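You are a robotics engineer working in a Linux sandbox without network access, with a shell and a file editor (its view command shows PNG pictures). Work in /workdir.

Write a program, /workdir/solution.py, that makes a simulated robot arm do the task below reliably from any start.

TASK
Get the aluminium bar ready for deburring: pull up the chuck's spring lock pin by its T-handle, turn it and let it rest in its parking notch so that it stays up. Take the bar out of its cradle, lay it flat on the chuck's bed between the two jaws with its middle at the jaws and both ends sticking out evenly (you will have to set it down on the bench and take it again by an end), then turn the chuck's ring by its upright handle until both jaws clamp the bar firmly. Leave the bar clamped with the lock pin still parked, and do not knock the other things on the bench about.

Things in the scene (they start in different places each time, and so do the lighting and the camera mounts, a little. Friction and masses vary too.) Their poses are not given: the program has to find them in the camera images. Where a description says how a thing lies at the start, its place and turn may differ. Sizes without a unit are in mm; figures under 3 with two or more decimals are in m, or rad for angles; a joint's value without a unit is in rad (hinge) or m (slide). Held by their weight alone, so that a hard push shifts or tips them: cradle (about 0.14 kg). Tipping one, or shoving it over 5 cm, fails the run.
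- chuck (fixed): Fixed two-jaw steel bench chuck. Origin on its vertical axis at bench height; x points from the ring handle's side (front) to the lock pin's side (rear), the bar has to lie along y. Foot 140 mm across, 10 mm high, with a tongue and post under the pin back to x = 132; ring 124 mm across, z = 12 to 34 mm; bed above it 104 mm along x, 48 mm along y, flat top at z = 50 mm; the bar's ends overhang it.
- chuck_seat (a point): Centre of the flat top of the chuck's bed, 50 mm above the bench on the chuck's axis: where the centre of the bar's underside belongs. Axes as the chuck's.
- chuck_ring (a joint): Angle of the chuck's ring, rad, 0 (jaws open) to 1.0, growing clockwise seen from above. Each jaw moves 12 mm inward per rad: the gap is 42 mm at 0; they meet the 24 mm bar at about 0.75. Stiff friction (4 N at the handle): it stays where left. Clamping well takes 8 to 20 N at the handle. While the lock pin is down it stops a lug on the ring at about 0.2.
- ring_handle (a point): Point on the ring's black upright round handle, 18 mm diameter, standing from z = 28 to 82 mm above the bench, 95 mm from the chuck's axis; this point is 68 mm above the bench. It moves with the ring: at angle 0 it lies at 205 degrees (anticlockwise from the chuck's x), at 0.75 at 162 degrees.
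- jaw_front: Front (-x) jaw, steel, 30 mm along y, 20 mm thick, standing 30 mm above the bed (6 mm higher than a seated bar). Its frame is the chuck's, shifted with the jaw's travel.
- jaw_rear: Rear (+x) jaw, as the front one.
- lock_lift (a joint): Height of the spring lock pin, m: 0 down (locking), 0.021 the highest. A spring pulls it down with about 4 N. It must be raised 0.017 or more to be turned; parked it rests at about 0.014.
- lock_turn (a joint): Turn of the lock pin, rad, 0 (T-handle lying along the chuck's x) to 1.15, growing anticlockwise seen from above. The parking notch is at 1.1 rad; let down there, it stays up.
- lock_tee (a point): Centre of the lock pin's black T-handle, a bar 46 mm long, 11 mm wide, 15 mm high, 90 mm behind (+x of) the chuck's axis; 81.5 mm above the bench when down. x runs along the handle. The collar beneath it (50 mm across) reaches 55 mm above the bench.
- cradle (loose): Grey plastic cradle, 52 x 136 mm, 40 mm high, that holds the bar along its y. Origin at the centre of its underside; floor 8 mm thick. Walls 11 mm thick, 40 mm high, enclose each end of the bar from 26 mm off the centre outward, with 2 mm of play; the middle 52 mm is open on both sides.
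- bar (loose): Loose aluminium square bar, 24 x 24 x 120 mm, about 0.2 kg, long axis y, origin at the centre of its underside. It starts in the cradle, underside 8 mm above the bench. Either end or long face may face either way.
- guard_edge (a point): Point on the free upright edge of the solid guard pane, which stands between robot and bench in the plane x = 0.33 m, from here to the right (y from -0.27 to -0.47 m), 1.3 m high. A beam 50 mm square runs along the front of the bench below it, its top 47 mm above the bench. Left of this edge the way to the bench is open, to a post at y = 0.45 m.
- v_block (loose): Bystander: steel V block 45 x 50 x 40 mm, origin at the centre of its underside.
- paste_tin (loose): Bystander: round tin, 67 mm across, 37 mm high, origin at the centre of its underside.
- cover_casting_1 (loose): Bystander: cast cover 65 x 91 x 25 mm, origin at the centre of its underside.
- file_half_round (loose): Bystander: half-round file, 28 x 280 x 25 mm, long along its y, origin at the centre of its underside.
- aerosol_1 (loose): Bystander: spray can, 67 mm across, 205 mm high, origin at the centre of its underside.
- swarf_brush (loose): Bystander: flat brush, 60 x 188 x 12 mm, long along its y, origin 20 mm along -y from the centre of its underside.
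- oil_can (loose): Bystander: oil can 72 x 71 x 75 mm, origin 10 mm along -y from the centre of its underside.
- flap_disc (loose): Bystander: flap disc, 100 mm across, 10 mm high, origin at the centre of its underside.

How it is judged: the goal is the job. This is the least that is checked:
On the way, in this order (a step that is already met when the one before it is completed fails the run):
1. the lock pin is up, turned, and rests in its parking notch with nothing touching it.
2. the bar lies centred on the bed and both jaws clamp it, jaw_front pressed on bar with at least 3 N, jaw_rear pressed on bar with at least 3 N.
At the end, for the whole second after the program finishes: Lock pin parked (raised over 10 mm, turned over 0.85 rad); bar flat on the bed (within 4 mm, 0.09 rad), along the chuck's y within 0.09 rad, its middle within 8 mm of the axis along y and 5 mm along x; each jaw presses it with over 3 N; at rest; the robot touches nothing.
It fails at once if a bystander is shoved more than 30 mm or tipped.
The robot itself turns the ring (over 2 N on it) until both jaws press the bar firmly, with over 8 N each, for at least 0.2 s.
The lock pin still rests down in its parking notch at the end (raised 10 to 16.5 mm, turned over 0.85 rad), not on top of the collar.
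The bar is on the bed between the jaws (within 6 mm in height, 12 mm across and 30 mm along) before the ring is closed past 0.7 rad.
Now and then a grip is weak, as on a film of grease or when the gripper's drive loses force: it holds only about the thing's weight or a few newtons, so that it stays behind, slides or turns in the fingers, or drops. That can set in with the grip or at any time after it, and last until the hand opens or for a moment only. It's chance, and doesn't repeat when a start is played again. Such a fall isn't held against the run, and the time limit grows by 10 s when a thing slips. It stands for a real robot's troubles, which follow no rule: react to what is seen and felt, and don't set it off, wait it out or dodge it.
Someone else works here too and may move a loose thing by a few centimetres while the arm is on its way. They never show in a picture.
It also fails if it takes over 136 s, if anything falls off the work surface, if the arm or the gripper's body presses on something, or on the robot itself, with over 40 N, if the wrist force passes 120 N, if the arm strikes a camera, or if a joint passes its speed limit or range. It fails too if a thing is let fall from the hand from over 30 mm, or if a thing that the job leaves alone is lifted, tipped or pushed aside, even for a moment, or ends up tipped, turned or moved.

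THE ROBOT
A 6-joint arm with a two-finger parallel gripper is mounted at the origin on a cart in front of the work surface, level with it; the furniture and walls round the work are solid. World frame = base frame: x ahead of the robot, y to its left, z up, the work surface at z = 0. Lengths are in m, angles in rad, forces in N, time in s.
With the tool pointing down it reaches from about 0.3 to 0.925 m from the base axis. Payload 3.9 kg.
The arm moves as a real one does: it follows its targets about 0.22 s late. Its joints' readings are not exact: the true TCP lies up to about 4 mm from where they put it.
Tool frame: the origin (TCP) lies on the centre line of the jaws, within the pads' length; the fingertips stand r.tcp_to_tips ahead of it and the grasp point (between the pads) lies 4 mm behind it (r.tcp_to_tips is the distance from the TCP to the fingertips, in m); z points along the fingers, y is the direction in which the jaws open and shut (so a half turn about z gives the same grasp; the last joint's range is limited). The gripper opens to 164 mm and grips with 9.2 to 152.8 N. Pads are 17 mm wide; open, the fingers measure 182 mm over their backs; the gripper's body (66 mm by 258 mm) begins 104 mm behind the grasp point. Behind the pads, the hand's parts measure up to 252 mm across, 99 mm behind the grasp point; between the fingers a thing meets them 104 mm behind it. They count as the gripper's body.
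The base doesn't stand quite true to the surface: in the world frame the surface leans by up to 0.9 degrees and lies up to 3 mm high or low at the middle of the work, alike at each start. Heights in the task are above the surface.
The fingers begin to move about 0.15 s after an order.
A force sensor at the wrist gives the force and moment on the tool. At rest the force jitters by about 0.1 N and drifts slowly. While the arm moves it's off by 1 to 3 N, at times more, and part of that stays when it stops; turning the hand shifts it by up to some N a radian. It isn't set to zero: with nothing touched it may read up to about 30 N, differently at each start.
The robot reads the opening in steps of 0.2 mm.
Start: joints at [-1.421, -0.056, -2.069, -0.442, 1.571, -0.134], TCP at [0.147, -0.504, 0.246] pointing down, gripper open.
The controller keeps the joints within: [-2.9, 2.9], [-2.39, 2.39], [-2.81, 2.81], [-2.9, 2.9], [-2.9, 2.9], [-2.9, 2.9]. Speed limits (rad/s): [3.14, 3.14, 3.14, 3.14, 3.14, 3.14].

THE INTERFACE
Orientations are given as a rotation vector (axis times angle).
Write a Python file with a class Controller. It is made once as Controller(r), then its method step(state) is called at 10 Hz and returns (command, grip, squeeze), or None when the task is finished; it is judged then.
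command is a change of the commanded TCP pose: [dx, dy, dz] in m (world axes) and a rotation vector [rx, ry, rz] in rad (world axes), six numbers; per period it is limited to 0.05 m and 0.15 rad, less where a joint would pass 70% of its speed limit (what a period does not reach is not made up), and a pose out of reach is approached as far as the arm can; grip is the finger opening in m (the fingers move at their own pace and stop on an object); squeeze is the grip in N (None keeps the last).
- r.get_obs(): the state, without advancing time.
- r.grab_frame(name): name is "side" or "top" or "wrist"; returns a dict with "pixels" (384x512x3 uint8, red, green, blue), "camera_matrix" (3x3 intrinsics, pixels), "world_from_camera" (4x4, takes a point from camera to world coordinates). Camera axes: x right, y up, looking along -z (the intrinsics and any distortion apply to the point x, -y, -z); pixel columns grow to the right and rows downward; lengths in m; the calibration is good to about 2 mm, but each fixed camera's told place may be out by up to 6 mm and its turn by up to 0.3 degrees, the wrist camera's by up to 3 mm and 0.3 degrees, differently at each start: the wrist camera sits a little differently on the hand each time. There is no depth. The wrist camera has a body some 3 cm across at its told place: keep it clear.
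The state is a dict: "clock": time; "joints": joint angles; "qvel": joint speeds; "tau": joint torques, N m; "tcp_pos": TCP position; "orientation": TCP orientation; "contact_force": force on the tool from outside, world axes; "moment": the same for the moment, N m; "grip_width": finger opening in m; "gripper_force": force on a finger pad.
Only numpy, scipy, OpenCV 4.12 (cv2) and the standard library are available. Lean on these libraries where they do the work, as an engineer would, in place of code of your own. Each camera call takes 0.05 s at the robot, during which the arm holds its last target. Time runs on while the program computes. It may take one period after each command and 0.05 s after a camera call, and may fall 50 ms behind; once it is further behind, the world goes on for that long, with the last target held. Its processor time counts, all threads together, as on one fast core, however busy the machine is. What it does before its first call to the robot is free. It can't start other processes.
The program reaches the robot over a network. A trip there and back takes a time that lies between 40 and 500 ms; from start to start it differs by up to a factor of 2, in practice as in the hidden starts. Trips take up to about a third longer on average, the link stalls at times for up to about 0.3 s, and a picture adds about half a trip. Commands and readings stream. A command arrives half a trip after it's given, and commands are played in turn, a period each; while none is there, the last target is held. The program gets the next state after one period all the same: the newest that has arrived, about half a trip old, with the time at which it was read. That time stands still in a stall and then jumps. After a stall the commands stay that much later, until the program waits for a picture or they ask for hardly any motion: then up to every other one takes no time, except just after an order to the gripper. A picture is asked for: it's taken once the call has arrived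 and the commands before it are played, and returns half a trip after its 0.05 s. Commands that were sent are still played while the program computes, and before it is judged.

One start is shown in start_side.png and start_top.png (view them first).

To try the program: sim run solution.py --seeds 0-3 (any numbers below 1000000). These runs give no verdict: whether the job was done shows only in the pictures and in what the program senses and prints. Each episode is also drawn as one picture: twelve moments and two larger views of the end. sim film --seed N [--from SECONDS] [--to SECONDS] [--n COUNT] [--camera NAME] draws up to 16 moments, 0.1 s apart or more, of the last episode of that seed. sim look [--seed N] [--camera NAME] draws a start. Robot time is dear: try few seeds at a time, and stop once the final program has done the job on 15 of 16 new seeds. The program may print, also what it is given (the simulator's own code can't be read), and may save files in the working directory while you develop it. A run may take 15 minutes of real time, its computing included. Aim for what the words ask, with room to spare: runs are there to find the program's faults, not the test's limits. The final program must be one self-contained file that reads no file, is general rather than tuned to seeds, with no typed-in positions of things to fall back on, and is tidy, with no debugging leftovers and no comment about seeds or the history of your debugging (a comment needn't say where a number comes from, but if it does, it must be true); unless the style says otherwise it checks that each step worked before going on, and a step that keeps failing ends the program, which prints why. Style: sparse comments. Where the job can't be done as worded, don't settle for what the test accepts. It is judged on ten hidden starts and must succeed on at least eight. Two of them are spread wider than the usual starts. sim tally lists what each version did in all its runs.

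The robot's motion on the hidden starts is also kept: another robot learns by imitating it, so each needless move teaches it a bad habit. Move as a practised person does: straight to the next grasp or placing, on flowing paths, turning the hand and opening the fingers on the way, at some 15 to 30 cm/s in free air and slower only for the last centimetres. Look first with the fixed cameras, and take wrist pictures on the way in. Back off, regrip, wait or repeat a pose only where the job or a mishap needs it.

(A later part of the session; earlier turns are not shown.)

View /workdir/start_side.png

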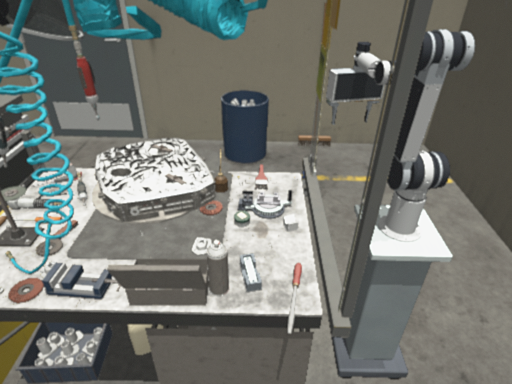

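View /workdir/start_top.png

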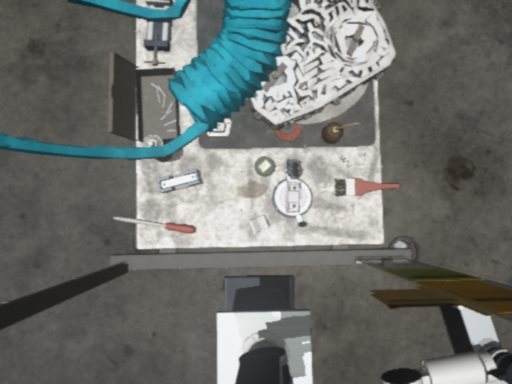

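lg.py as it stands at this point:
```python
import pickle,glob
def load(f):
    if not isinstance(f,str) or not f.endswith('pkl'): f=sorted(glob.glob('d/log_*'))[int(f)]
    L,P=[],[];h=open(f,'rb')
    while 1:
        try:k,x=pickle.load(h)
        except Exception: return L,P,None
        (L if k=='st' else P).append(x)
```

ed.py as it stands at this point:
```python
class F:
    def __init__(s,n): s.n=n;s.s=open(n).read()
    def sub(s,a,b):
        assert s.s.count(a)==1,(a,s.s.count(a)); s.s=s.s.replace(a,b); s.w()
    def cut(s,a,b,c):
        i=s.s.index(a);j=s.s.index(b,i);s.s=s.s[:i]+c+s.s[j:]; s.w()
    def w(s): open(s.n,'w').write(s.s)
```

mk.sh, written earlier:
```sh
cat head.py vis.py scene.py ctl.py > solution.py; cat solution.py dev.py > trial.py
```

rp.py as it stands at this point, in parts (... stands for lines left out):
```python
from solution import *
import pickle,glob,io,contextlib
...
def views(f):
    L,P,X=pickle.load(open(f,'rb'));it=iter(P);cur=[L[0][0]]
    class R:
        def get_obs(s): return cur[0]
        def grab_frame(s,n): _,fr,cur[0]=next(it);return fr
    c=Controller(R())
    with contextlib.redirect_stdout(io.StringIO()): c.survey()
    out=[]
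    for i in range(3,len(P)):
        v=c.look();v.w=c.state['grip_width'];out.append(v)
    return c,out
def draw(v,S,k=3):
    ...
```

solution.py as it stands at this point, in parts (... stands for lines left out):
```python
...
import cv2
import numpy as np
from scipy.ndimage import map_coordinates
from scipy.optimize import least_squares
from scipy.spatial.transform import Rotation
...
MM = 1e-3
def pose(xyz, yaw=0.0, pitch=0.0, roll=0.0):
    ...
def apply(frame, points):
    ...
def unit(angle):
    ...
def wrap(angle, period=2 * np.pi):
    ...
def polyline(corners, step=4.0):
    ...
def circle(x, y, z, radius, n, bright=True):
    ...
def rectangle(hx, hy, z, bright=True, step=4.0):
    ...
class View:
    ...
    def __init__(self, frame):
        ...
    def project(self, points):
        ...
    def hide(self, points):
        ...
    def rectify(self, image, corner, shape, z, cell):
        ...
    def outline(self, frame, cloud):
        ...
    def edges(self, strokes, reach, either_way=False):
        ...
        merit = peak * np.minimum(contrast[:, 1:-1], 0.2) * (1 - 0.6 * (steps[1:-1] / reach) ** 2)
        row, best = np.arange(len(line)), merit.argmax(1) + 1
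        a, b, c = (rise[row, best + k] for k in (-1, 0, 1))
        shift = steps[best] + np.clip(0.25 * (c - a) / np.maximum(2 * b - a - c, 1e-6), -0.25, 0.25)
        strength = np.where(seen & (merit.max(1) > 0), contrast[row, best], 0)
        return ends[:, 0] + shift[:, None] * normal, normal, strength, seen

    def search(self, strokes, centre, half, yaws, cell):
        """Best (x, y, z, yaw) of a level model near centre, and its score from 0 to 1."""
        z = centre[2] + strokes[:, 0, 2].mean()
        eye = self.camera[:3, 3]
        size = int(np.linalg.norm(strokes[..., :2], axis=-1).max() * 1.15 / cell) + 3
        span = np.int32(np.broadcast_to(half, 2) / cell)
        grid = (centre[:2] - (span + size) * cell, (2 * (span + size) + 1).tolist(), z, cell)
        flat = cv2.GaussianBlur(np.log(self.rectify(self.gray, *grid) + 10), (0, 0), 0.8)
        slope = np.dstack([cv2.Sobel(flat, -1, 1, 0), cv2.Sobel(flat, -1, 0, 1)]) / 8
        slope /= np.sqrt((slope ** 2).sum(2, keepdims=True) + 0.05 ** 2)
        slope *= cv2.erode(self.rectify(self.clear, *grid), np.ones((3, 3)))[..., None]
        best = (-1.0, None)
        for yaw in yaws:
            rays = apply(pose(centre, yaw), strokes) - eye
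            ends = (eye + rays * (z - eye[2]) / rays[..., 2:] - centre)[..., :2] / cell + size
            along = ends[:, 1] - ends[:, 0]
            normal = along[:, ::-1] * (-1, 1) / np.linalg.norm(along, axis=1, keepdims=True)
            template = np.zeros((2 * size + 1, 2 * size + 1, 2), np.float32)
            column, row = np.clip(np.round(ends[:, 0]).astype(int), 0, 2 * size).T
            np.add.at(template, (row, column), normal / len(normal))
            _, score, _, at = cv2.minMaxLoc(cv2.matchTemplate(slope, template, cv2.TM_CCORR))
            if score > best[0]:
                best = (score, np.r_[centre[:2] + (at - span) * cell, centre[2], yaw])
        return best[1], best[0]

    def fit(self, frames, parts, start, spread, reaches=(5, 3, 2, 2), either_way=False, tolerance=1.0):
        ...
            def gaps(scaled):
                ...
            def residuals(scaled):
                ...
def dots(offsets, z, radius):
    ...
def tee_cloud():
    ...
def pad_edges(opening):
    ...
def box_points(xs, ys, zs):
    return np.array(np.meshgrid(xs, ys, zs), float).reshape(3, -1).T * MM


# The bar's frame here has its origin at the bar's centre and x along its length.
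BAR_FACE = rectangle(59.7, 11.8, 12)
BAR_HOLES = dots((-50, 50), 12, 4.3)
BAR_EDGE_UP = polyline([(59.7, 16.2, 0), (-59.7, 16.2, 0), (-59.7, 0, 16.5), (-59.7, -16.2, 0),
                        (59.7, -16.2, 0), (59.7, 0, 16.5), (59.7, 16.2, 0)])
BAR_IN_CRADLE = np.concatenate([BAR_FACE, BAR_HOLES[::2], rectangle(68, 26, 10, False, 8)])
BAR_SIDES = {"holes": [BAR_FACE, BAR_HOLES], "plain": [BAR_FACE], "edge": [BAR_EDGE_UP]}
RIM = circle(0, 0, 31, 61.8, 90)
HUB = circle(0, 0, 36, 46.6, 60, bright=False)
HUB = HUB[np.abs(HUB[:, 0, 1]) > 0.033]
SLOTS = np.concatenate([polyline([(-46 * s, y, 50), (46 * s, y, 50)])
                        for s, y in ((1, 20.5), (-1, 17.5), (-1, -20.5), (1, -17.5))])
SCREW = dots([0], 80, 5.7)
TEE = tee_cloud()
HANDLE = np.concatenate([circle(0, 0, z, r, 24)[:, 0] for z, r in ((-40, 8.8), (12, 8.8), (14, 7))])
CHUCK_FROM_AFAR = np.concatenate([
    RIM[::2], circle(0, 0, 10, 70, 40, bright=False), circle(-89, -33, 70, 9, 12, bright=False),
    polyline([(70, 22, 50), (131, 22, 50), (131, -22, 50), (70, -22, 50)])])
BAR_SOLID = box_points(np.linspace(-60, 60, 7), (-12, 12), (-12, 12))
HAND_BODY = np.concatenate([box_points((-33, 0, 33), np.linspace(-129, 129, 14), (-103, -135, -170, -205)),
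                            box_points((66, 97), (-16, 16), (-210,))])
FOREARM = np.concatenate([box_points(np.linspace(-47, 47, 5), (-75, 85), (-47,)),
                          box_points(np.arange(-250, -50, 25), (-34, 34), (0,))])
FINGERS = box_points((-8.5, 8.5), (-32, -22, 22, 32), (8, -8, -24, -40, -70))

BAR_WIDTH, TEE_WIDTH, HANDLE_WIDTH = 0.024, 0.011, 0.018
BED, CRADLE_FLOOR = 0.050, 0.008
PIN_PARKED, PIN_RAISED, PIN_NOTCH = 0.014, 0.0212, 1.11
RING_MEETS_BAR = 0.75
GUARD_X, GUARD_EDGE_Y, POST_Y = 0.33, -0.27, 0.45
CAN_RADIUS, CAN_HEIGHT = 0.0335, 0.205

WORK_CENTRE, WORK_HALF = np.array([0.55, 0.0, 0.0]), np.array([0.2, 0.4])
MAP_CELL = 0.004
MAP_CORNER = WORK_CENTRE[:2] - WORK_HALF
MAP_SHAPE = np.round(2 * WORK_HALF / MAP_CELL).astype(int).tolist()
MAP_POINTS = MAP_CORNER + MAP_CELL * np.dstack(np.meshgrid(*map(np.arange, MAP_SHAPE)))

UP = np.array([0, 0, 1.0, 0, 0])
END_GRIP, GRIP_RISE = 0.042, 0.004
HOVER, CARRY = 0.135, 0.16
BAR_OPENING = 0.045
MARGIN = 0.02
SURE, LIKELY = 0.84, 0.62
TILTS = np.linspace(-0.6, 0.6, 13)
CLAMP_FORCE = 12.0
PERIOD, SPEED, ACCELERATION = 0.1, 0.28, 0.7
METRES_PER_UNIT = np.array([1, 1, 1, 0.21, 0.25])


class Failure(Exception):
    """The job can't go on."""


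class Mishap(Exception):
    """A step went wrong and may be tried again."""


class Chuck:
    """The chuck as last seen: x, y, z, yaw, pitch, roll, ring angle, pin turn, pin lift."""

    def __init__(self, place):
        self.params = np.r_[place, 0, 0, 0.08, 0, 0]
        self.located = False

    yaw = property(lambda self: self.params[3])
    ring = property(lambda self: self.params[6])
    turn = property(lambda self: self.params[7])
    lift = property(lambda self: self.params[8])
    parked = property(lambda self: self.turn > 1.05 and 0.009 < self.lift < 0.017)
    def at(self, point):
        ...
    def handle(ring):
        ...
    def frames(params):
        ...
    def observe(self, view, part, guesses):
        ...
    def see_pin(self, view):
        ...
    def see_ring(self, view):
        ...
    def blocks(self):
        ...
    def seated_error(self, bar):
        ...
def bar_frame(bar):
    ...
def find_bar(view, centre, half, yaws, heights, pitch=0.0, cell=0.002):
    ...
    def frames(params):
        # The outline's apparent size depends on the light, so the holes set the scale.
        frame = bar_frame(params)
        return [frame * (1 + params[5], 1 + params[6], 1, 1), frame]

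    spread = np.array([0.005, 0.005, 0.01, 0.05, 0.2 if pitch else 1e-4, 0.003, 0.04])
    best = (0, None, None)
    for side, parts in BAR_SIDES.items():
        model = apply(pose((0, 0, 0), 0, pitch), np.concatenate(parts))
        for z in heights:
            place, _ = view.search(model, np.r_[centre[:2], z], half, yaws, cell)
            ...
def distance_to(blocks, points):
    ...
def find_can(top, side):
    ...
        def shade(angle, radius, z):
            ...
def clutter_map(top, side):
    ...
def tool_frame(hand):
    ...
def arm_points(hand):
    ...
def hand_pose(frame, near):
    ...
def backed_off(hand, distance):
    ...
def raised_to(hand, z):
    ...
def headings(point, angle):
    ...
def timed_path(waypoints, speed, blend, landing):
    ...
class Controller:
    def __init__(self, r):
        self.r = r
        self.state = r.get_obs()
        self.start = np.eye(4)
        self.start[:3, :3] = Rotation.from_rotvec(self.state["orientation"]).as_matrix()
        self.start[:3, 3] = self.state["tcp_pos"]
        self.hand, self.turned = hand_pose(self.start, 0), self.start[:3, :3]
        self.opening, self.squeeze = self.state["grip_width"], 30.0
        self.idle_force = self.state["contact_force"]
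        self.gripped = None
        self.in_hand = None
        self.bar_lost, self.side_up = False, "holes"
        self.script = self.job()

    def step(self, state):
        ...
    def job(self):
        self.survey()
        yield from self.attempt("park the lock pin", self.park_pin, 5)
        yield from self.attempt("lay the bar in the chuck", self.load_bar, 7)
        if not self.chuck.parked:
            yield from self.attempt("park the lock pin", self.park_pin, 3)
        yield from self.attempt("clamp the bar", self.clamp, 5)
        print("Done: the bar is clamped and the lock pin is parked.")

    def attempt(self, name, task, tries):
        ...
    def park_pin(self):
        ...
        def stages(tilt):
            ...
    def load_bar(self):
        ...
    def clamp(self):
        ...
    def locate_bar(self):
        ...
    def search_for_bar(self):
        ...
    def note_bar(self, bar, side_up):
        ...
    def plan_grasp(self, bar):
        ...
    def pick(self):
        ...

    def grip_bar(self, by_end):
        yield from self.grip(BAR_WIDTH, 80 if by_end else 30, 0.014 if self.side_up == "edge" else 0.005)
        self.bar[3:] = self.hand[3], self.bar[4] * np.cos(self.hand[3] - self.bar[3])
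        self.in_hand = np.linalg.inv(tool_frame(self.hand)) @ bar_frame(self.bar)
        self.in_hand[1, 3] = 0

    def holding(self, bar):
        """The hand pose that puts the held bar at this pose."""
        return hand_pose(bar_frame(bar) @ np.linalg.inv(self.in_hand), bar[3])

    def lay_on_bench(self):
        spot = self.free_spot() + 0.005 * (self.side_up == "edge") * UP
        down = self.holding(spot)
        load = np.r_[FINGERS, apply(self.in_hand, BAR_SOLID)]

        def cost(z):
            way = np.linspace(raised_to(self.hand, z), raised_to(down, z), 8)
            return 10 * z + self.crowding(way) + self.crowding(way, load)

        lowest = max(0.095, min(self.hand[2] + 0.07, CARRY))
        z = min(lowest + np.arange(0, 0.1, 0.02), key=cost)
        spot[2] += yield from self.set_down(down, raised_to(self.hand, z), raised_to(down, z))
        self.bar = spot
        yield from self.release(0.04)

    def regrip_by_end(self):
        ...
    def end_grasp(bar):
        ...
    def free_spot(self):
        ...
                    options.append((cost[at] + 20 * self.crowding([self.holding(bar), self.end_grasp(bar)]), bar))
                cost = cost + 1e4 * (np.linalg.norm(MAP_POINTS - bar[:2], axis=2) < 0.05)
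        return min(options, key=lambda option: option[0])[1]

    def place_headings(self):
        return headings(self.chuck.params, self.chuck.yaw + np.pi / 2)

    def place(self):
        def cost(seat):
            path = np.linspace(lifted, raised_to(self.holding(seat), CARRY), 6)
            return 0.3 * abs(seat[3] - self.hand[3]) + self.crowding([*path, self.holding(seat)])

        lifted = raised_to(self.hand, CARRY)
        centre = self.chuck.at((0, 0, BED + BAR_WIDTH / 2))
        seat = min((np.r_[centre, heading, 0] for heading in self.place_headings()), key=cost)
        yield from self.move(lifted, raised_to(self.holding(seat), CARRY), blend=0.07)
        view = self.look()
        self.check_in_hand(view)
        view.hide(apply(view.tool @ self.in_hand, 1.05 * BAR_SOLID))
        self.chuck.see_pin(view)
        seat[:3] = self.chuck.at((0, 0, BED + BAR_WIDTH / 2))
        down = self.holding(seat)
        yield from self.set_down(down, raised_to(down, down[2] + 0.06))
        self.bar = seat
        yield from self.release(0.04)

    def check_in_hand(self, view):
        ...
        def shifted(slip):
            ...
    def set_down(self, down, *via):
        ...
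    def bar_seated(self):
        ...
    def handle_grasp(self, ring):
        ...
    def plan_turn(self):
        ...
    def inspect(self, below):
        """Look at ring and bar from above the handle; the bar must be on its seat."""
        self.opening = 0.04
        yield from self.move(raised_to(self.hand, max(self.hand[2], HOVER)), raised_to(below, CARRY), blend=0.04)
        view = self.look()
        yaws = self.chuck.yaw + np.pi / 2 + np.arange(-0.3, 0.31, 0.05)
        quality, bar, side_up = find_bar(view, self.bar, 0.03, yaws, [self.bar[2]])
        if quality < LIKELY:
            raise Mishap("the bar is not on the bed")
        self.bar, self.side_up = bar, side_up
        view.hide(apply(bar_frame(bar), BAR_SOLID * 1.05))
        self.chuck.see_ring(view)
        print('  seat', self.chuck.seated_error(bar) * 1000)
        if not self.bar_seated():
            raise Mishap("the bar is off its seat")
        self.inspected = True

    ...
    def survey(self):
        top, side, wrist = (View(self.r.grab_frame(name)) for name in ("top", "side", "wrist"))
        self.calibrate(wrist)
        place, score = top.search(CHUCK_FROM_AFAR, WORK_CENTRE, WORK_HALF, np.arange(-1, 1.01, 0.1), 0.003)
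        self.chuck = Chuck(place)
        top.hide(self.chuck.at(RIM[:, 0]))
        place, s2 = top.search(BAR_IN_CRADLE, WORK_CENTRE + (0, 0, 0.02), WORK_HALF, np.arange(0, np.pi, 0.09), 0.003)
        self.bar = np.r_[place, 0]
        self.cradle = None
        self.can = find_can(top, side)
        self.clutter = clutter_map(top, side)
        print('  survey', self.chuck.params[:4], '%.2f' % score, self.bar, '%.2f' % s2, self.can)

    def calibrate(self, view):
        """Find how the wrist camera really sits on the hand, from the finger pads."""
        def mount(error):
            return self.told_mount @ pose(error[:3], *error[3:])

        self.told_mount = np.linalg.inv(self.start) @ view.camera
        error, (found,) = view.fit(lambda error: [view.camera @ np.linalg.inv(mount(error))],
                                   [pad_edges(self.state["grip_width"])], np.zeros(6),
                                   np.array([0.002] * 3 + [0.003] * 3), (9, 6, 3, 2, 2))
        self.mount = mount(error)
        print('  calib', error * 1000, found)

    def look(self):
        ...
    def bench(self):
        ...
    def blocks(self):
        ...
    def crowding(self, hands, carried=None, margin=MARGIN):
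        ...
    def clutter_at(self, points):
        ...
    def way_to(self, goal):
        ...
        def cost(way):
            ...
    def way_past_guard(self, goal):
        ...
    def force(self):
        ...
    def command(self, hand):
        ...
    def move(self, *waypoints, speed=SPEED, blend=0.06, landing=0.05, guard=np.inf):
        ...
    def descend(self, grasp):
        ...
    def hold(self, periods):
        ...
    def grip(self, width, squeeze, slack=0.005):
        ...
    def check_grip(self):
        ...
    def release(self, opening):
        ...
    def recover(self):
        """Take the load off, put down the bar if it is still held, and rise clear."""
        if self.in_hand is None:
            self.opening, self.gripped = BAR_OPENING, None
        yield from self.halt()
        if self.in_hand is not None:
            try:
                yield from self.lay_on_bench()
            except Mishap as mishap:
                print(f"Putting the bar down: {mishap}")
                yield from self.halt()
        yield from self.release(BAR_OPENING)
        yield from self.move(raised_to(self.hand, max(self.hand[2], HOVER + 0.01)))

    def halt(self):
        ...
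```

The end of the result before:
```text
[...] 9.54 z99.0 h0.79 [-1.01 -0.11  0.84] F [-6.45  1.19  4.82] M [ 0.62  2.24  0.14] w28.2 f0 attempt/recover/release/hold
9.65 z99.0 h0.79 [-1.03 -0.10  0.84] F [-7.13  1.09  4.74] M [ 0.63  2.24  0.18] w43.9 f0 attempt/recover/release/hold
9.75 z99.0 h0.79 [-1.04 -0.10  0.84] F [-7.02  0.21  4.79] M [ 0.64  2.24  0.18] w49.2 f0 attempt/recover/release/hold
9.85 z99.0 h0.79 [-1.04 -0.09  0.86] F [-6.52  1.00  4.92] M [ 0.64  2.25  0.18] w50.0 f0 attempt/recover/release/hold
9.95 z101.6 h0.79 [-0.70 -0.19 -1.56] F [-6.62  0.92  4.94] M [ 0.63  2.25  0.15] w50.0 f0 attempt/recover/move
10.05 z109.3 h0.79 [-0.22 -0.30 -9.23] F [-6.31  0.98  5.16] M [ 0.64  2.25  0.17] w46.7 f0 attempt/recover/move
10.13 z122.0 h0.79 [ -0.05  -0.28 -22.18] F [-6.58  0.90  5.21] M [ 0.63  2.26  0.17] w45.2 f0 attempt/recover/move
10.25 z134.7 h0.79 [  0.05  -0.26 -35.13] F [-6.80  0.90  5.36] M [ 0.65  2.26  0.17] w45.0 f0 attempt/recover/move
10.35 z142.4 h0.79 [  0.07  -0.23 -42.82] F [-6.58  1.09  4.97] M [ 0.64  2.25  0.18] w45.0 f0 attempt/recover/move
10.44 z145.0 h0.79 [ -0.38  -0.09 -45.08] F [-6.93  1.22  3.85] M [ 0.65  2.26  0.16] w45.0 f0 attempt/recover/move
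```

```bash
cd /workdir; sed -i "s/    L,P,X=pickle.load(open(f,'rb'));it/    from lg import load;L,P,X=load(f) if 'log_' in f else pickle.load(open(f,'rb'));it/" rp.py; cat > t5.py <<'E'
from rp import *
for f in sorted(glob.glob('d/run_*'))[1:]+sorted(glob.glob('d/log_*')):
    c,V=views(f)
    with contextlib.redirect_stdout(io.StringIO()): c.chuck.see_pin(V[0])
    o=[]
    for l in (.014,.017):
        p=c.chuck.params.copy();p[7:]=(1.1 if '070507' not in f else .8),l
        q,fd=V[1].fit(Chuck.frames,[RIM,HUB,SLOTS,SCREW,SCREW,TEE,HANDLE],p,np.array([0.002, 0.002, 0.001, 0.004, 0.002, 0.002, 0.05, 0.08, 0.004]));o+=[*q[7:]*1000,fd[5]]
    print(f[-18:],np.array(o))
E
python3 t5.py
```

```text
_1799216868611.pkl [1097.29   12.99    0.98 1097.     13.41    0.98]
_1799216876189.pkl [1102.51   12.67    0.88 1101.65   13.01    0.89]
_1799217209153.pkl [1114.01   13.46    0.95 1115.14   14.32    0.95]
_1799217276067.pkl [1112.31   13.87    0.97 1112.07   14.2     0.97]
_1799217366674.pkl [1107.16   13.73    0.95 1106.51   14.16    0.95]
_1799217606438.pkl [1113.6    13.12    0.95 1113.06   13.42    0.95]
_1799217611053.pkl [1116.5    12.71    0.97 1115.87   12.96    0.97]
_1799217620492.pkl [1107.54   14.07    0.94 1108.33   14.85    0.94]
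_1799217651553.pkl [1109.3    12.95    0.95 1109.12   13.26    0.95]
_1799217658631.pkl [1116.13   13.37    1.   1115.64   13.64    1.  ]
218059512_5077.pkl [1107.34   13.39    0.98 1107.     13.71    0.98]
218122012_5098.pkl [1109.67   13.47    0.98 1109.29   13.76    0.98]
218185854_5118.pkl [1110.8    15.6     0.91 1110.5    16.51    0.91]
218243578_5141.pkl [1112.95   13.88    0.97 1112.46   14.22    0.98]
218321115_5161.pkl [1110.44   12.9     0.94 1110.16   13.29    0.94]
218395277_5187.pkl [1111.37   12.5     0.92 1110.96   12.89    0.92]
218537225_5260.pkl [1085.23   13.55    1.   1085.44   14.62    1.  ]
218585739_5282.pkl [1108.93   12.95    1.   1108.22   13.38    1.  ]
218634276_5304.pkl [1107.54   12.95    0.95 1106.66   13.3     0.95]
218772792_5372.pkl [1107.58   12.95    1.   1106.96   13.36    1.  ]
218902776_5424.pkl [1109.61   13.02    1.   1108.93   13.44    1.  ]
219070507_5475.pkl [813.48  12.81   0.92 811.46  14.81   0.93]
```

```bash
cd /workdir; python3 - <<'E'
from ed import F
import re
s=F('scene.py')
s.sub("self.turn > 1.05 and 0.009 < self.lift < 0.017","self.turn > PIN_NOTCH - 0.04")
s.sub("HOVER, CARRY = 0.135, 0.16","HOVER, LOOKOUT = 0.14, 0.16")
s.sub("place, _ = view.search(model","place = view.search(model") 
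s.sub("half, yaws, cell)\n            params","half, yaws, cell)[0]\n            params")
s=F('ctl.py')
s.sub("        if not self.chuck.parked:\n            yield from self.attempt","        if self.chuck.turn < PIN_NOTCH - 0.2:\n            yield from self.attempt")
s.sub("min(self.hand[2] + 0.07, CARRY)","min(self.hand[2] + 0.07, HOVER)")
s.cut("    def place(self)","        view = self.look()",'''    def place(self):
        def cost(seat):
            way = np.linspace(lifted, raised_to(self.holding(seat), lifted[2]), 8)
            return (0.3 * abs(seat[3] - self.hand[3]) + self.crowding([*way, self.holding(seat)])
                    + self.crowding(way, self.load, 0.012))

        lifted = raised_to(self.hand, max(HOVER, self.hand[2] + 0.05))
        centre = self.chuck.at((0, 0, BED + BAR_WIDTH / 2))
        seat = min((np.r_[centre, heading, 0] for heading in self.place_headings()), key=cost)
        yield from self.move(lifted, raised_to(self.holding(seat), HOVER), blend=0.05)
''')
s.sub("raised_to(down, down[2] + 0.06))","raised_to(down, down[2] + 0.05))")
s.sub("        load = np.r_[FINGERS, apply(self.in_hand, BAR_SOLID)]\n","")
s.sub("self.crowding(way, load)","self.crowding(way, self.load)")
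s.sub("    def holding(",'''    @property
    def load(self):
        return np.r_[FINGERS, apply(self.in_hand, BAR_SOLID)]

    def holding(''')
s.sub("raised_to(below, CARRY)","raised_to(below, LOOKOUT)")
s.sub("max(self.hand[2], HOVER + 0.01)","max(self.hand[2], HOVER)")
s.sub("        self.chuck = Chuck(place)\n",'''        if score < 0.35:
            raise Failure("the chuck is not in the top picture")
        self.chuck = Chuck(place)
''')
s.sub("place, s2 = top.search(BAR_IN_CRADLE, WORK_CENTRE + (0, 0, 0.02), WORK_HALF, np.arange(0, np.pi, 0.09), 0.003)","""centre = WORK_CENTRE + (0, 0, CRADLE_FLOOR + BAR_WIDTH / 2)
        place, _ = top.search(BAR_IN_CRADLE, centre, WORK_HALF, np.arange(0, np.pi, 0.09), 0.003)""")
s.sub("self.mount = mount(error)","self.mount = mount(error) if found > 0.5 else self.told_mount")
s.sub("        self.script = self.job()","        self.inspected, self.skew = False, 0.0\n        self.script = self.job()")
t=''.join(open(n).read() for n in ('head.py','vis.py','scene.py','ctl.py'))
t=re.sub(r"^ *print\('  .*\n","",t,flags=re.M)
open('solution.py','w').write(t)
E
echo 'cat solution.py dev.py > trial.py' > mk.sh; cat -n solution.py | sed -n '170,1000p'
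```

```text
   170	    return np.concatenate([circle(x, 0, z, radius, 16, bright=False) for x in offsets])
   171	
   172	
   173	def tee_cloud():
   174	    a = np.linspace(0, 2 * np.pi, 24, endpoint=False)
   175	    y, z = (np.sign(c) * np.abs(c) ** 0.6 for c in (np.cos(a), np.sin(a)))
   176	    return np.concatenate([np.c_[x + 0 * a, k * 5.6 * y, k * 8.5 * z - 0.5]
   177	                           for x, k in ((-22.8, 0.65), (-20.8, 1), (20.8, 1), (22.8, 0.65))]) * MM
   178	
   179	
   180	def pad_edges(opening):
   181	    strokes = []
   182	    for side in (-1, 1):
   183	        face, back = side * (opening / MM / 2 - 0.4), side * (opening / MM / 2 + 2.3)
   184	        for line, step in (([(8.1, back, -43), (8.1, back, 0)], 3),
   185	                           ([(6, face, 3.9), (-6, face, 3.9)], 1.5),
   186	                           ([(-7.1, face, 2), (-7.1, face, -18)], 4),
   187	                           ([(8.1, back - side * 0.7, 3.3), (8.1, face + side * 0.7, 3.3)], 0.4)):
   188	            strokes.append(polyline(line[::-side], step))
   189	    return np.concatenate(strokes)
   190	
   191	
   192	def box_points(xs, ys, zs):
   193	    return np.array(np.meshgrid(xs, ys, zs), float).reshape(3, -1).T * MM
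   194	
   195	
   196	# The bar's frame here has its origin at the bar's centre and x along its length.
   197	BAR_FACE = rectangle(59.7, 11.8, 12)
   198	BAR_HOLES = dots((-50, 50), 12, 4.3)
   199	BAR_EDGE_UP = polyline([(59.7, 16.2, 0), (-59.7, 16.2, 0), (-59.7, 0, 16.5), (-59.7, -16.2, 0),
   200	                        (59.7, -16.2, 0), (59.7, 0, 16.5), (59.7, 16.2, 0)])
   201	BAR_IN_CRADLE = np.concatenate([BAR_FACE, BAR_HOLES[::2], rectangle(68, 26, 10, False, 8)])
   202	BAR_SIDES = {"holes": [BAR_FACE, BAR_HOLES], "plain": [BAR_FACE], "edge": [BAR_EDGE_UP]}
   203	RIM = circle(0, 0, 31, 61.8, 90)
   204	HUB = circle(0, 0, 36, 46.6, 60, bright=False)
   205	HUB = HUB[np.abs(HUB[:, 0, 1]) > 0.033]
   206	SLOTS = np.concatenate([polyline([(-46 * s, y, 50), (46 * s, y, 50)])
   207	                        for s, y in ((1, 20.5), (-1, 17.5), (-1, -20.5), (1, -17.5))])
   208	SCREW = dots([0], 80, 5.7)
   209	TEE = tee_cloud()
   210	HANDLE = np.concatenate([circle(0, 0, z, r, 24)[:, 0] for z, r in ((-40, 8.8), (12, 8.8), (14, 7))])
   211	CHUCK_FROM_AFAR = np.concatenate([
   212	    RIM[::2], circle(0, 0, 10, 70, 40, bright=False), circle(-89, -33, 70, 9, 12, bright=False),
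   213	    polyline([(70, 22, 50), (131, 22, 50), (131, -22, 50), (70, -22, 50)])])
   214	BAR_SOLID = box_points(np.linspace(-60, 60, 7), (-12, 12), (-12, 12))
   215	HAND_BODY = np.concatenate([box_points((-33, 0, 33), np.linspace(-129, 129, 14), (-103, -135, -170, -205)),
   216	                            box_points((66, 97), (-16, 16), (-210,))])
   217	FOREARM = np.concatenate([box_points(np.linspace(-47, 47, 5), (-75, 85), (-47,)),
   218	                          box_points(np.arange(-250, -50, 25), (-34, 34), (0,))])
   219	FINGERS = box_points((-8.5, 8.5), (-32, -22, 22, 32), (8, -8, -24, -40, -70))
   220	
   221	BAR_WIDTH, TEE_WIDTH, HANDLE_WIDTH = 0.024, 0.011, 0.018
   222	BED, CRADLE_FLOOR = 0.050, 0.008
   223	PIN_PARKED, PIN_RAISED, PIN_NOTCH = 0.014, 0.0212, 1.11
   224	RING_MEETS_BAR = 0.75
   225	GUARD_X, GUARD_EDGE_Y, POST_Y = 0.33, -0.27, 0.45
   226	CAN_RADIUS, CAN_HEIGHT = 0.0335, 0.205
   227	
   228	WORK_CENTRE, WORK_HALF = np.array([0.55, 0.0, 0.0]), np.array([0.2, 0.4])
   229	MAP_CELL = 0.004
   230	MAP_CORNER = WORK_CENTRE[:2] - WORK_HALF
   231	MAP_SHAPE = np.round(2 * WORK_HALF / MAP_CELL).astype(int).tolist()
   232	MAP_POINTS = MAP_CORNER + MAP_CELL * np.dstack(np.meshgrid(*map(np.arange, MAP_SHAPE)))
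   233	
   234	UP = np.array([0, 0, 1.0, 0, 0])
   235	END_GRIP, GRIP_RISE = 0.042, 0.004
   236	HOVER, LOOKOUT = 0.14, 0.16
   237	BAR_OPENING = 0.045
   238	MARGIN = 0.02
   239	SURE, LIKELY = 0.84, 0.62
   240	TILTS = np.linspace(-0.6, 0.6, 13)
   241	CLAMP_FORCE = 12.0
   242	PERIOD, SPEED, ACCELERATION = 0.1, 0.28, 0.7
   243	METRES_PER_UNIT = np.array([1, 1, 1, 0.21, 0.25])
   244	
   245	
   246	class Failure(Exception):
   247	    """The job can't go on."""
   248	
   249	
   250	class Mishap(Exception):
   251	    """A step went wrong and may be tried again."""
   252	
   253	
   254	class Chuck:
   255	    """The chuck as last seen: x, y, z, yaw, pitch, roll, ring angle, pin turn, pin lift."""
   256	
   257	    def __init__(self, place):
   258	        self.params = np.r_[place, 0, 0, 0.08, 0, 0]
   259	        self.located = False
   260	
   261	    yaw = property(lambda self: self.params[3])
   262	    ring = property(lambda self: self.params[6])
   263	    turn = property(lambda self: self.params[7])
   264	    lift = property(lambda self: self.params[8])
   265	    parked = property(lambda self: self.turn > PIN_NOTCH - 0.04)
   266	
   267	    def at(self, point):
   268	        return apply(pose(self.params[:3], *self.params[3:6]), point)
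   269	
   270	    @staticmethod
   271	    def handle(ring):
   272	        return 0.095 * unit(np.radians(205) - ring) + (0, 0, 0.068)
   273	
   274	    @staticmethod
   275	    def frames(params):
   276	        base, (ring, turn, lift) = pose(params[:3], *params[3:6]), params[6:]
   277	        jaw = 0.031 - 0.012 * ring
   278	        return [base, base, base, base @ pose((-jaw, 0, 0)), base @ pose((jaw, 0, 0)),
   279	                base @ pose((0.09, 0, 0.0815 + lift), turn), base @ pose(Chuck.handle(ring))]
   280	
   281	    def observe(self, view, part, guesses):
   282	        """Refit to a wrist picture, trying guesses {index: value} until the part is matched."""
   283	        spread = np.array([0.002, 0.002, 0.001, 0.004, 0.002, 0.002, 0.05, 0.08, 0.001])
   284	        if part != "tee":
   285	            spread[7:] = 1e-5
   286	        if not self.located:
   287	            self.params[:4], _ = view.search(np.concatenate([RIM, HUB, SLOTS]), self.params[:3], 0.035,
   288	                                             self.yaw + np.arange(-0.24, 0.25, 0.04), 0.0015)
   289	            spread[:6], spread[8] = (0.005, 0.005, 0.004, 0.05, 0.012, 0.008), 1e-4
   290	        parts = {"rim": RIM, "hub": HUB, "slots": SLOTS, "front": SCREW, "rear": SCREW,
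   291	                 "tee": TEE, "handle": HANDLE}
   292	        best = (0, None)
   293	        for guess in [{}] + guesses:
   294	            start = self.params.copy()
   295	            start[list(guess)] = list(guess.values())
   296	            params, found = view.fit(self.frames, list(parts.values()), start, spread)
   297	            share = found[list(parts).index(part)]
   298	            if np.mean(found[:3]) > 0.45 and share > best[0]:
   299	                best = (share, params)
   300	            if best[0] > 0.65:
   301	                break
   302	        if best[0] < 0.5:
   303	            raise Mishap(f"the chuck's {part} was not recognised")
   304	        self.params, self.located = best[1], True
   305	
   306	    def see_pin(self, view):
   307	        self.observe(view, "tee", [{7: 0, 8: 0}, {7: PIN_NOTCH, 8: PIN_PARKED}]
   308	                     + [{7: turn, 8: 0.017} for turn in np.arange(0.15, 1.1, 0.18)])
   309	
   310	    def see_ring(self, view):
   311	        self.observe(view, "handle", [{6: ring} for ring in np.arange(0, 0.85, 0.07)])
   312	
   313	    def blocks(self):
   314	        parts = [((0, 0), 0, 0, 0.07, 0.037), ((0, 0), 0.052, 0.024, 0, BED),
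   315	                 ((-0.036, 0), 0.016, 0.015, 0, 0.08), ((0.036, 0), 0.016, 0.015, 0, 0.08),
   316	                 ((0.098, 0), 0.034, 0.025, 0, 0.062), ((0.09, 0), 0, 0, 0.024, 0.103),
   317	                 (self.handle(self.ring)[:2], 0, 0, 0.009, 0.082)]
   318	        return [(*self.at((*xy, 0))[:2], self.yaw, hx, hy, radius, top + self.params[2])
   319	                for xy, hx, hy, radius, top in parts]
   320	
   321	    def seated_error(self, bar):
   322	        """How far the bar is from its seat: across, along, height, yaw, pitch."""
   323	        offset = (bar[:3] - self.at((0, 0, BED + BAR_WIDTH / 2))) @ pose((0, 0, 0), self.yaw)[:3, :3]
   324	        return np.abs(np.r_[offset, wrap(bar[3] - self.yaw - np.pi / 2, np.pi), bar[4]])
   325	
   326	
   327	# A bar pose is (x, y, z, yaw, pitch) of its centre.
   328	
   329	def bar_frame(bar):
   330	    return pose(bar[:3], bar[3], bar[4])
   331	
   332	
   333	def find_bar(view, centre, half, yaws, heights, pitch=0.0, cell=0.002):
   334	    """The best match for the bar near centre: its quality, its pose, and the side that is up."""
   335	    def frames(params):
   336	        # The outline's apparent size depends on the light, so the holes set the scale.
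   337	        frame = bar_frame(params)
   338	        return [frame * (1 + params[5], 1 + params[6], 1, 1), frame]
   339	
   340	    spread = np.array([0.005, 0.005, 0.01, 0.05, 0.2 if pitch else 1e-4, 0.003, 0.04])
   341	    best = (0, None, None)
   342	    for side, parts in BAR_SIDES.items():
   343	        model = apply(pose((0, 0, 0), 0, pitch), np.concatenate(parts))
   344	        for z in heights:
   345	            place = view.search(model, np.r_[centre[:2], z], half, yaws, cell)[0]
   346	            params, found = view.fit(frames, parts, np.r_[place, pitch, 0, 0], spread, (6, 4, 3, 2, 2), tolerance=1.3)
   347	            quality = 0.6 * found[0] + 0.4 * found[1] if side == "holes" else 0.92 * found[0] ** 2
   348	            quality *= abs(params[6]) < 0.12
   349	            if quality > best[0]:
   350	                best = (quality, params[:5], side)
   351	            if quality > SURE:
   352	                return best
   353	    return best
   354	
   355	
   356	def distance_to(blocks, points):
   357	    """Distance of each point to the nearest upright block (x, y, yaw, half x, half y, rounding, top)."""
   358	    x, y, yaw, hx, hy, radius, top = np.array(blocks).T
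   359	    dx, dy = points[..., :1] - x, points[..., 1:2] - y
   360	    u = np.abs(dx * np.cos(yaw) + dy * np.sin(yaw)) - hx
   361	    v = np.abs(dy * np.cos(yaw) - dx * np.sin(yaw)) - hy
   362	    beside = np.hypot(np.maximum(u, 0), np.maximum(v, 0)) + np.minimum(np.maximum(u, v), 0) - radius
   363	    return np.maximum(beside, points[..., 2:] - top).min(-1)
   364	
   365	
   366	def find_can(top, side):
   367	    """Place of the spray can: a plain dark wall under a bright dome."""
   368	    x, y = np.meshgrid(np.arange(0.42, 0.80, 0.005), np.arange(-0.42, 0.43, 0.005))
   369	    spots = np.c_[x.ravel(), y.ravel(), np.zeros(x.size)]
   370	    heights = np.arange(0.01, 0.16, 0.02)
   371	    score = 0
   372	    for view, weight in ((top, 0.3), (side, 1.0)):
   373	        image = cv2.GaussianBlur(np.log(view.gray + 10), (0, 0), 1.0)
   374	        toward = (view.camera[:3, 3] - spots) * (1, 1, 0)
   375	        toward /= np.linalg.norm(toward, axis=1, keepdims=True)
   376	        across = np.cross(toward, (0, 0, 1))
   377	
   378	        def shade(angle, radius, z):
   379	            at = spots + radius * (np.cos(angle) * toward + np.sin(angle) * across) + (0, 0, z)
   380	            return cv2.remap(image, view.project(at).astype(np.float32)[None], None, cv2.INTER_LINEAR)
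   381	
   382	        steps = [shade(a, 0.039, z) - shade(a, 0.028, z) for a in (-1.57, 1.57) for z in heights]
   383	        steps += [shade(a, 0.041, 0) - shade(a, CAN_RADIUS, 0.008) for a in np.linspace(-1, 1, 5)]
   384	        steps += [shade(a, 0.029, 0.176) - shade(a, CAN_RADIUS, 0.158) for a in np.linspace(-1.2, 1.2, 11)]
   385	        wall = np.diff([[shade(a, CAN_RADIUS, z) for a in (-0.7, 0, 0.7)] for z in heights], axis=0)
   386	        score += weight * (np.tanh(np.array(steps) / 0.25).mean(0) - np.tanh(np.abs(wall) / 0.15).mean((0, 1)))
   387	    return spots[score.argmax()]
   388	
   389	
   390	def clutter_map(top, side):
   391	    """How strongly each cell of the bench shows an outline, from 0 to 2."""
   392	    total = 0
   393	    for view in (top, side):
   394	        image = cv2.GaussianBlur(np.log(view.rgb.astype(np.float32) + 20), (0, 0), 0.6)
   395	        edges = cv2.morphologyEx(image, cv2.MORPH_GRADIENT, np.ones((3, 3))).max(2)
   396	        flat = view.rectify(edges, MAP_CORNER, MAP_SHAPE, 0.012, MAP_CELL)
   397	        total += np.clip((flat / (np.percentile(flat, 35) + 0.01) - 2) / 1.5, 0, 1)
   398	    return np.float32(total)
   399	
   400	
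   401	# A hand pose is (x, y, z, heading, tilt). The heading points to the camera's side of the
   402	# hand, and a positive tilt leans the hand that way.
   403	
   404	def tool_frame(hand):
   405	    return pose(hand[:3], hand[3], hand[4], np.pi)
   406	
   407	
   408	def arm_points(hand):
   409	    """Points on the gripper's body, the wrist and the forearm, which lies to the right of the hand."""
   410	    frame = tool_frame(hand)
   411	    wrist = apply(frame, (0, 0, -0.297))
   412	    swing = np.arctan2(wrist[1], wrist[0]) - np.arcsin(0.07 / np.hypot(*wrist[:2]))
   413	    left = unit(swing + np.pi / 2)
   414	    link = np.cross(frame[:3, 2], left)
   415	    joint = wrist - 0.07 * left - 0.223 * link / np.linalg.norm(link)
   416	    return np.r_[apply(frame, HAND_BODY), apply(pose(joint, swing), FOREARM),
   417	                 np.linspace(wrist, joint + 0.07 * left, 8) - 0.036 * left]
   418	
   419	
   420	def hand_pose(frame, near):
   421	    """The hand pose for a tool frame, with its heading nearest to near."""
   422	    heading = near + wrap(np.arctan2(frame[1, 0], frame[0, 0]) - near)
   423	    return np.r_[frame[:3, 3], heading, -np.arcsin(frame[2, 0])]
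   424	
   425	
   426	def backed_off(hand, distance):
   427	    return np.r_[apply(tool_frame(hand), (0, 0, -distance)), hand[3:]]
   428	
   429	
   430	def raised_to(hand, z):
   431	    return np.r_[hand[:2], z, hand[3:]]
   432	
   433	
   434	def headings(point, angle):
   435	    """The headings along a line's angle that the last joint can give at this point."""
   436	    middle = np.arctan2(point[1], point[0]) - 0.14
   437	    options = middle + wrap(angle - middle, np.pi) + np.array([-np.pi, 0, np.pi])
   438	    return options[np.abs(options - middle) < 2.65]
   439	
   440	
   441	def timed_path(waypoints, speed, blend, landing):
   442	    """One pose per period through rounded corners; landing is the time constant of the final slow-down."""
   443	    points = np.array(waypoints) * METRES_PER_UNIT
   444	    points = points[np.r_[True, np.linalg.norm(np.diff(points, axis=0), axis=1) > 1e-6]]
   445	    if len(points) < 2:
   446	        return []
   447	    corners = [points[:1]]
   448	    t = np.linspace(0, 1, 25)[:, None]
   449	    for i in range(1, len(points) - 1):
   450	        legs = points[i - 1] - points[i], points[i + 1] - points[i]
   451	        shares = 0.6 if i == 1 else 0.5, 0.6 if i == len(points) - 2 else 0.5
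   452	        a, b = (leg * min(share, blend / np.linalg.norm(leg)) for leg, share in zip(legs, shares))
< truncated lines 284-524 >
...end_grasp(bar):
   694	        return np.r_[apply(bar_frame(bar), (-END_GRIP, 0, GRIP_RISE)), bar[3], 0]
   695	
   696	    def free_spot(self):
   697	        """A pose on clear bench for the bar, with little detour on the way to the chuck."""
   698	        taken = distance_to(self.blocks(), np.dstack([MAP_POINTS, 0 * self.clutter])) < 0.005
   699	        clutter = np.where(taken, np.float32(3), self.clutter)
   700	        detour = sum(np.linalg.norm(MAP_POINTS - end[:2], axis=2) for end in (self.hand, self.chuck.params))
   701	        outside = (np.abs(MAP_POINTS - WORK_CENTRE[:2] + (0.01, 0)) > (0.115, 0.29)).any(2)
   702	        offsets = MAP_CELL * np.dstack(np.meshgrid(*[np.arange(-28, 29)] * 2, 0))
   703	        options = []
   704	        for heading in self.hand[3] + np.arange(-1.5, 1.51, 0.25):
   705	            gap = distance_to([(0, 0, heading, 0.062, 0.03, 0, 1)], offsets)
   706	            kernel = np.clip(1 - gap / 0.04, 0, 1.2) ** 2
   707	            turning = abs(heading - self.hand[3]) + np.abs(self.place_headings() - heading).min()
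   708	            cost = cv2.filter2D(clutter, -1, kernel) + 20 * detour + 2 * turning + 1e4 * outside
   709	            for _ in range(4):
   710	                at = np.unravel_index(cost.argmin(), cost.shape)
   711	                bar = np.r_[MAP_POINTS[at], self.bench + BAR_WIDTH / 2, heading, 0]
   712	                if np.isclose(headings(bar, heading), heading).any():
   713	                    options.append((cost[at] + 20 * self.crowding([self.holding(bar), self.end_grasp(bar)]), bar))
   714	                cost = cost + 1e4 * (np.linalg.norm(MAP_POINTS - bar[:2], axis=2) < 0.05)
   715	        return min(options, key=lambda option: option[0])[1]
   716	
   717	    def place_headings(self):
   718	        return headings(self.chuck.params, self.chuck.yaw + np.pi / 2)
   719	
   720	    def place(self):
   721	        def cost(seat):
   722	            way = np.linspace(lifted, raised_to(self.holding(seat), lifted[2]), 8)
   723	            return (0.3 * abs(seat[3] - self.hand[3]) + self.crowding([*way, self.holding(seat)])
   724	                    + self.crowding(way, self.load, 0.012))
   725	
   726	        lifted = raised_to(self.hand, max(HOVER, self.hand[2] + 0.05))
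   727	        centre = self.chuck.at((0, 0, BED + BAR_WIDTH / 2))
   728	        seat = min((np.r_[centre, heading, 0] for heading in self.place_headings()), key=cost)
   729	        yield from self.move(lifted, raised_to(self.holding(seat), HOVER), blend=0.05)
   730	        view = self.look()
   731	        self.check_in_hand(view)
   732	        view.hide(apply(view.tool @ self.in_hand, 1.05 * BAR_SOLID))
   733	        self.chuck.see_pin(view)
   734	        seat[:3] = self.chuck.at((0, 0, BED + BAR_WIDTH / 2))
   735	        down = self.holding(seat)
   736	        yield from self.set_down(down, raised_to(down, down[2] + 0.05))
   737	        self.bar = seat
   738	        yield from self.release(0.04)
   739	
   740	    def check_in_hand(self, view):
   741	        """Measure how the bar has slid or swung between the pads. A small swing settles out on the bed."""
   742	        def shifted(slip):
   743	            return pose(slip[:3], *slip[3:]) @ self.in_hand
   744	
   745	        spread = np.array([0.003 if self.side_up == "holes" else 1e-4, 0.0005, 0.001, 0.005, 0.02])
   746	        parts = BAR_SIDES[self.side_up]
   747	        slip, found = view.fit(lambda slip: [view.tool @ shifted(slip)] * 2, parts, np.zeros(5), spread,
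   748	                               (10, 6, 4, 3), either_way=True, tolerance=2.0)
   749	        if min(found) < 0.5 or abs(slip[4]) > 0.2:
   750	            raise Mishap("the bar has turned in the fingers")
   751	        self.in_hand = shifted(slip * (1, 0, 1, 0, 0))
   752	
   753	    def set_down(self, down, *via):
   754	        """Lower the bar until it is felt to rest; returns how much higher than planned that was."""
   755	        # The last stretch is slow enough to stop short of a bar that has dropped out of the fingers.
   756	        yield from self.move(*via, down + 0.015 * UP, blend=0.03, landing=0.12, guard=20)
   757	        free = []
   758	        while self.hand[2] > down[2] - 0.008:
   759	            self.check_grip()
   760	            above = self.state["tcp_pos"][2] - down[2]
   761	            if above > 0.006 or not free:
   762	                free.append(self.force[2])
   763	                if self.force[2] > 20:
   764	                    raise Mishap("the bar met something on the way down")
   765	            elif self.force[2] - np.median(free[-5:]) > 3.5:
   766	                yield self.command(raised_to(down, down[2] + above + 0.0003))
   767	                return above
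   768	            yield self.command(self.hand - np.clip(0.45 * (self.hand[2] - down[2] - 0.001), 0.0003, 0.0017) * UP)
   769	        raise Mishap("the bar met no support")
   770	
   771	    def bar_seated(self):
   772	        return self.side_up != "edge" and (self.chuck.seated_error(self.bar) < (0.008, 0.005, 0.005, 0.2, 0.08)).all()
   773	
   774	    # The ring
   775	
   776	    def handle_grasp(self, ring):
   777	        """Pads facing along the handle's path, camera toward the chuck."""
   778	        return np.r_[self.chuck.at(Chuck.handle(ring)), self.chuck.yaw + np.radians(25) - ring + self.skew, 0]
   779	
   780	    def plan_turn(self):
   781	        """Skew the hand on the handle only as far as room for it requires."""
   782	        self.skew = 0
   783	        sweep = np.array([self.handle_grasp(ring) for ring in np.linspace(self.chuck.ring, 0.85, 5)])
   784	        self.skew = min(np.arange(-0.6, 0.61, 0.1), key=lambda skew: abs(skew) + self.crowding(sweep + (0, 0, 0, skew, 0)))
   785	
   786	    def inspect(self, below):
   787	        """Look at ring and bar from above the handle; the bar must be on its seat."""
   788	        self.opening = 0.04
   789	        yield from self.move(raised_to(self.hand, max(self.hand[2], HOVER)), raised_to(below, LOOKOUT), blend=0.04)
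   790	        view = self.look()
   791	        yaws = self.chuck.yaw + np.pi / 2 + np.arange(-0.3, 0.31, 0.05)
   792	        quality, bar, side_up = find_bar(view, self.bar, 0.03, yaws, [self.bar[2]])
   793	        if quality < LIKELY:
   794	            raise Mishap("the bar is not on the bed")
   795	        self.bar, self.side_up = bar, side_up
   796	        view.hide(apply(bar_frame(bar), BAR_SOLID * 1.05))
   797	        self.chuck.see_ring(view)
   798	        if not self.bar_seated():
   799	            raise Mishap("the bar is off its seat")
   800	        self.inspected = True
   801	
   802	    # Seeing
   803	
   804	    def survey(self):
   805	        top, side, wrist = (View(self.r.grab_frame(name)) for name in ("top", "side", "wrist"))
   806	        self.calibrate(wrist)
   807	        place, score = top.search(CHUCK_FROM_AFAR, WORK_CENTRE, WORK_HALF, np.arange(-1, 1.01, 0.1), 0.003)
   808	        if score < 0.35:
   809	            raise Failure("the chuck is not in the top picture")
   810	        self.chuck = Chuck(place)
   811	        top.hide(self.chuck.at(RIM[:, 0]))
   812	        centre = WORK_CENTRE + (0, 0, CRADLE_FLOOR + BAR_WIDTH / 2)
   813	        place, _ = top.search(BAR_IN_CRADLE, centre, WORK_HALF, np.arange(0, np.pi, 0.09), 0.003)
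   814	        self.bar = np.r_[place, 0]
   815	        self.cradle = None
   816	        self.can = find_can(top, side)
   817	        self.clutter = clutter_map(top, side)
   818	
   819	    def calibrate(self, view):
   820	        """Find how the wrist camera really sits on the hand, from the finger pads."""
   821	        def mount(error):
   822	            return self.told_mount @ pose(error[:3], *error[3:])
   823	
   824	        self.told_mount = np.linalg.inv(self.start) @ view.camera
   825	        error, (found,) = view.fit(lambda error: [view.camera @ np.linalg.inv(mount(error))],
   826	                                   [pad_edges(self.state["grip_width"])], np.zeros(6),
   827	                                   np.array([0.002] * 3 + [0.003] * 3), (9, 6, 3, 2, 2))
   828	        self.mount = mount(error) if found > 0.5 else self.told_mount
   829	
   830	    def look(self):
   831	        """A wrist picture with the hand masked out."""
   832	        view = View(self.r.grab_frame("wrist"))
   833	        self.state = self.r.get_obs()
   834	        self.idle_force = self.state["contact_force"]
   835	        view.tool = view.camera @ np.linalg.inv(self.told_mount)
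   836	        view.camera = view.tool @ self.mount
   837	        half = self.state["grip_width"] / MM / 2
   838	        view.hide(apply(view.tool, box_points((-33, 31), (-160, 160), (-108, -170))))
   839	        for side in (-1, 1):
   840	            tip = box_points((-9, 9), side * (half + np.array([-1, 9])), (9,))
   841	            root = box_points((-9, 12), side * (half + np.array([-1, 18])), (-100,))
   842	            view.hide(apply(view.tool, np.r_[tip, root]))
   843	            view.hide(apply(view.tool, box_points((0, 24), side * (half + np.array([0, 64])), (-96,))))
   844	        return view
   845	
   846	    # Keeping clear
   847	
   848	    @property
   849	    def bench(self):
   850	        return self.chuck.params[2] if self.cradle is None else self.cradle[2] - CRADLE_FLOOR - BAR_WIDTH / 2
   851	
   852	    def blocks(self):
   853	        cradle = self.bar if self.cradle is None else self.cradle
   854	        walls = [(*(cradle[:3] + end * unit(cradle[3]))[:2], cradle[3], 0.021, 0.026, 0, cradle[2] + 0.02)
   855	                 for end in (-0.047, 0.047)]
   856	        return [*self.chuck.blocks(), *walls, (*self.can[:2], 0, 0, 0, CAN_RADIUS, CAN_HEIGHT),
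   857	                (GUARD_X, GUARD_EDGE_Y - 0.1, 0, 0.005, 0.1, 0, 1.3), (GUARD_X, POST_Y + 0.025, 0, 0.025, 0.025, 0, 1.3)]
   858	
   859	    def crowding(self, hands, carried=None, margin=MARGIN):
   860	        """Cost of bringing the arm, or else the given tool points, nearer than margin to anything."""
   861	        cloud = [arm_points(hand) if carried is None else apply(tool_frame(hand), carried) for hand in hands]
   862	        room = distance_to(self.blocks(), np.array(cloud)).min()
   863	        return max(0, margin - room) / 0.002 + 100 * (room < 0.002)
   864	
   865	    def clutter_at(self, points):
   866	        cells = (points[:, :2] - MAP_CORNER) / MAP_CELL
   867	        return map_coordinates(self.clutter, cells.T[::-1], order=1).mean()
   868	
   869	    def way_to(self, goal):
   870	        """Waypoints to the goal: straight, or over the top if something is in between."""
   871	        def cost(way):
   872	            legs = np.concatenate([np.linspace(a, b, 8) for a, b in zip([self.hand, *way], way)])
   873	            return len(way) + self.crowding(legs) + self.crowding(legs, FINGERS)
   874	
   875	        top = max(self.hand[2], goal[2] + 0.03, HOVER)
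   876	        return min([[goal], [raised_to(goal, top), goal]], key=cost)
   877	
   878	    def way_past_guard(self, goal):
   879	        """Waypoints to the goal, swinging in close to the base if the pane is still in the way."""
   880	        if self.hand[0] > GUARD_X:
   881	            return [goal]
   882	        edge = np.arctan2(GUARD_EDGE_Y, GUARD_X)
   883	        before, *after = (np.r_[0.275 * unit(edge + a)[:2], 0.235, edge + a, 0] for a in (-0.35, 0.45, 0.6, 0.75))
   884	        return [before, min(after, key=lambda via: self.crowding(np.linspace(via, goal, 10), margin=0.04)), goal]
   885	
   886	    # Moving and gripping
   887	
   888	    @property
   889	    def force(self):
   890	        return self.state["contact_force"] - self.idle_force
   891	
   892	    def command(self, hand):
   893	        turned = tool_frame(hand)[:3, :3]
   894	        change = np.r_[hand[:3] - self.hand[:3], Rotation.from_matrix(turned @ self.turned.T).as_rotvec()]
   895	        self.hand, self.turned = np.array(hand), turned
   896	        return change
   897	
   898	    def move(self, *waypoints, speed=SPEED, blend=0.06, landing=0.05, guard=np.inf):
   899	        for hand in timed_path([self.hand, *waypoints], speed, blend, landing):
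   900	            self.check_grip()
   901	            if np.linalg.norm(self.force) > guard:
   902	                raise Mishap("the hand met an unexpected force")
   903	            yield self.command(hand)
   904	
   905	    def descend(self, grasp):
   906	        lead_in = min(0.06, 0.025 + 0.6 * np.linalg.norm(grasp[:2] - self.hand[:2]))
   907	        yield from self.move(grasp + lead_in * UP, grasp, blend=0.025, landing=0.2, guard=20)
   908	
   909	    def hold(self, periods):
   910	        for _ in range(periods):
   911	            yield np.zeros(6)
   912	
   913	    def grip(self, width, squeeze, slack=0.005):
   914	        yield from self.hold(1)
   915	        self.opening, self.squeeze = 0.0, squeeze
   916	        for _ in range(18):
   917	            yield from self.hold(1)
   918	            if self.state["grip_width"] < width + slack - 0.003:
   919	                self.gripped = (width - 0.003, width + slack)
   920	                return
   921	        raise Mishap("the fingers did not close")
   922	
   923	    def check_grip(self):
   924	        width = self.state["grip_width"]
   925	        if self.gripped and width > self.gripped[1]:
   926	            self.gripped = (self.gripped[0], np.inf)
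   927	            raise Mishap("the fingers were forced apart")
   928	        if self.gripped and width < self.gripped[0]:
   929	            if self.in_hand is not None:
   930	                self.bar[:2], self.in_hand = self.state["tcp_pos"][:2], None
   931	            raise Mishap("the grip was lost")
   932	
   933	    def release(self, opening):
   934	        yield from self.hold(1)
   935	        self.opening, self.gripped, self.in_hand = opening, None, None
   936	        yield from self.hold(3)
   937	
   938	    def recover(self):
   939	        """Take the load off, put down the bar if it is still held, and rise clear."""
   940	        if self.in_hand is None:
   941	            self.opening, self.gripped = BAR_OPENING, None
   942	        yield from self.halt()
   943	        if self.in_hand is not None:
   944	            try:
   945	                yield from self.lay_on_bench()
   946	            except Mishap as mishap:
   947	                print(f"Putting the bar down: {mishap}")
   948	                yield from self.halt()
   949	        yield from self.release(BAR_OPENING)
   950	        yield from self.move(raised_to(self.hand, max(self.hand[2], HOVER)))
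   951	
   952	    def halt(self):
   953	        """Take back whatever part of a descent has not been made."""
   954	        ahead = self.state["tcp_pos"][2] - self.hand[2]
   955	        if ahead > 0.001:
   956	            yield self.command(self.hand + min(ahead, 0.03) * UP)
```

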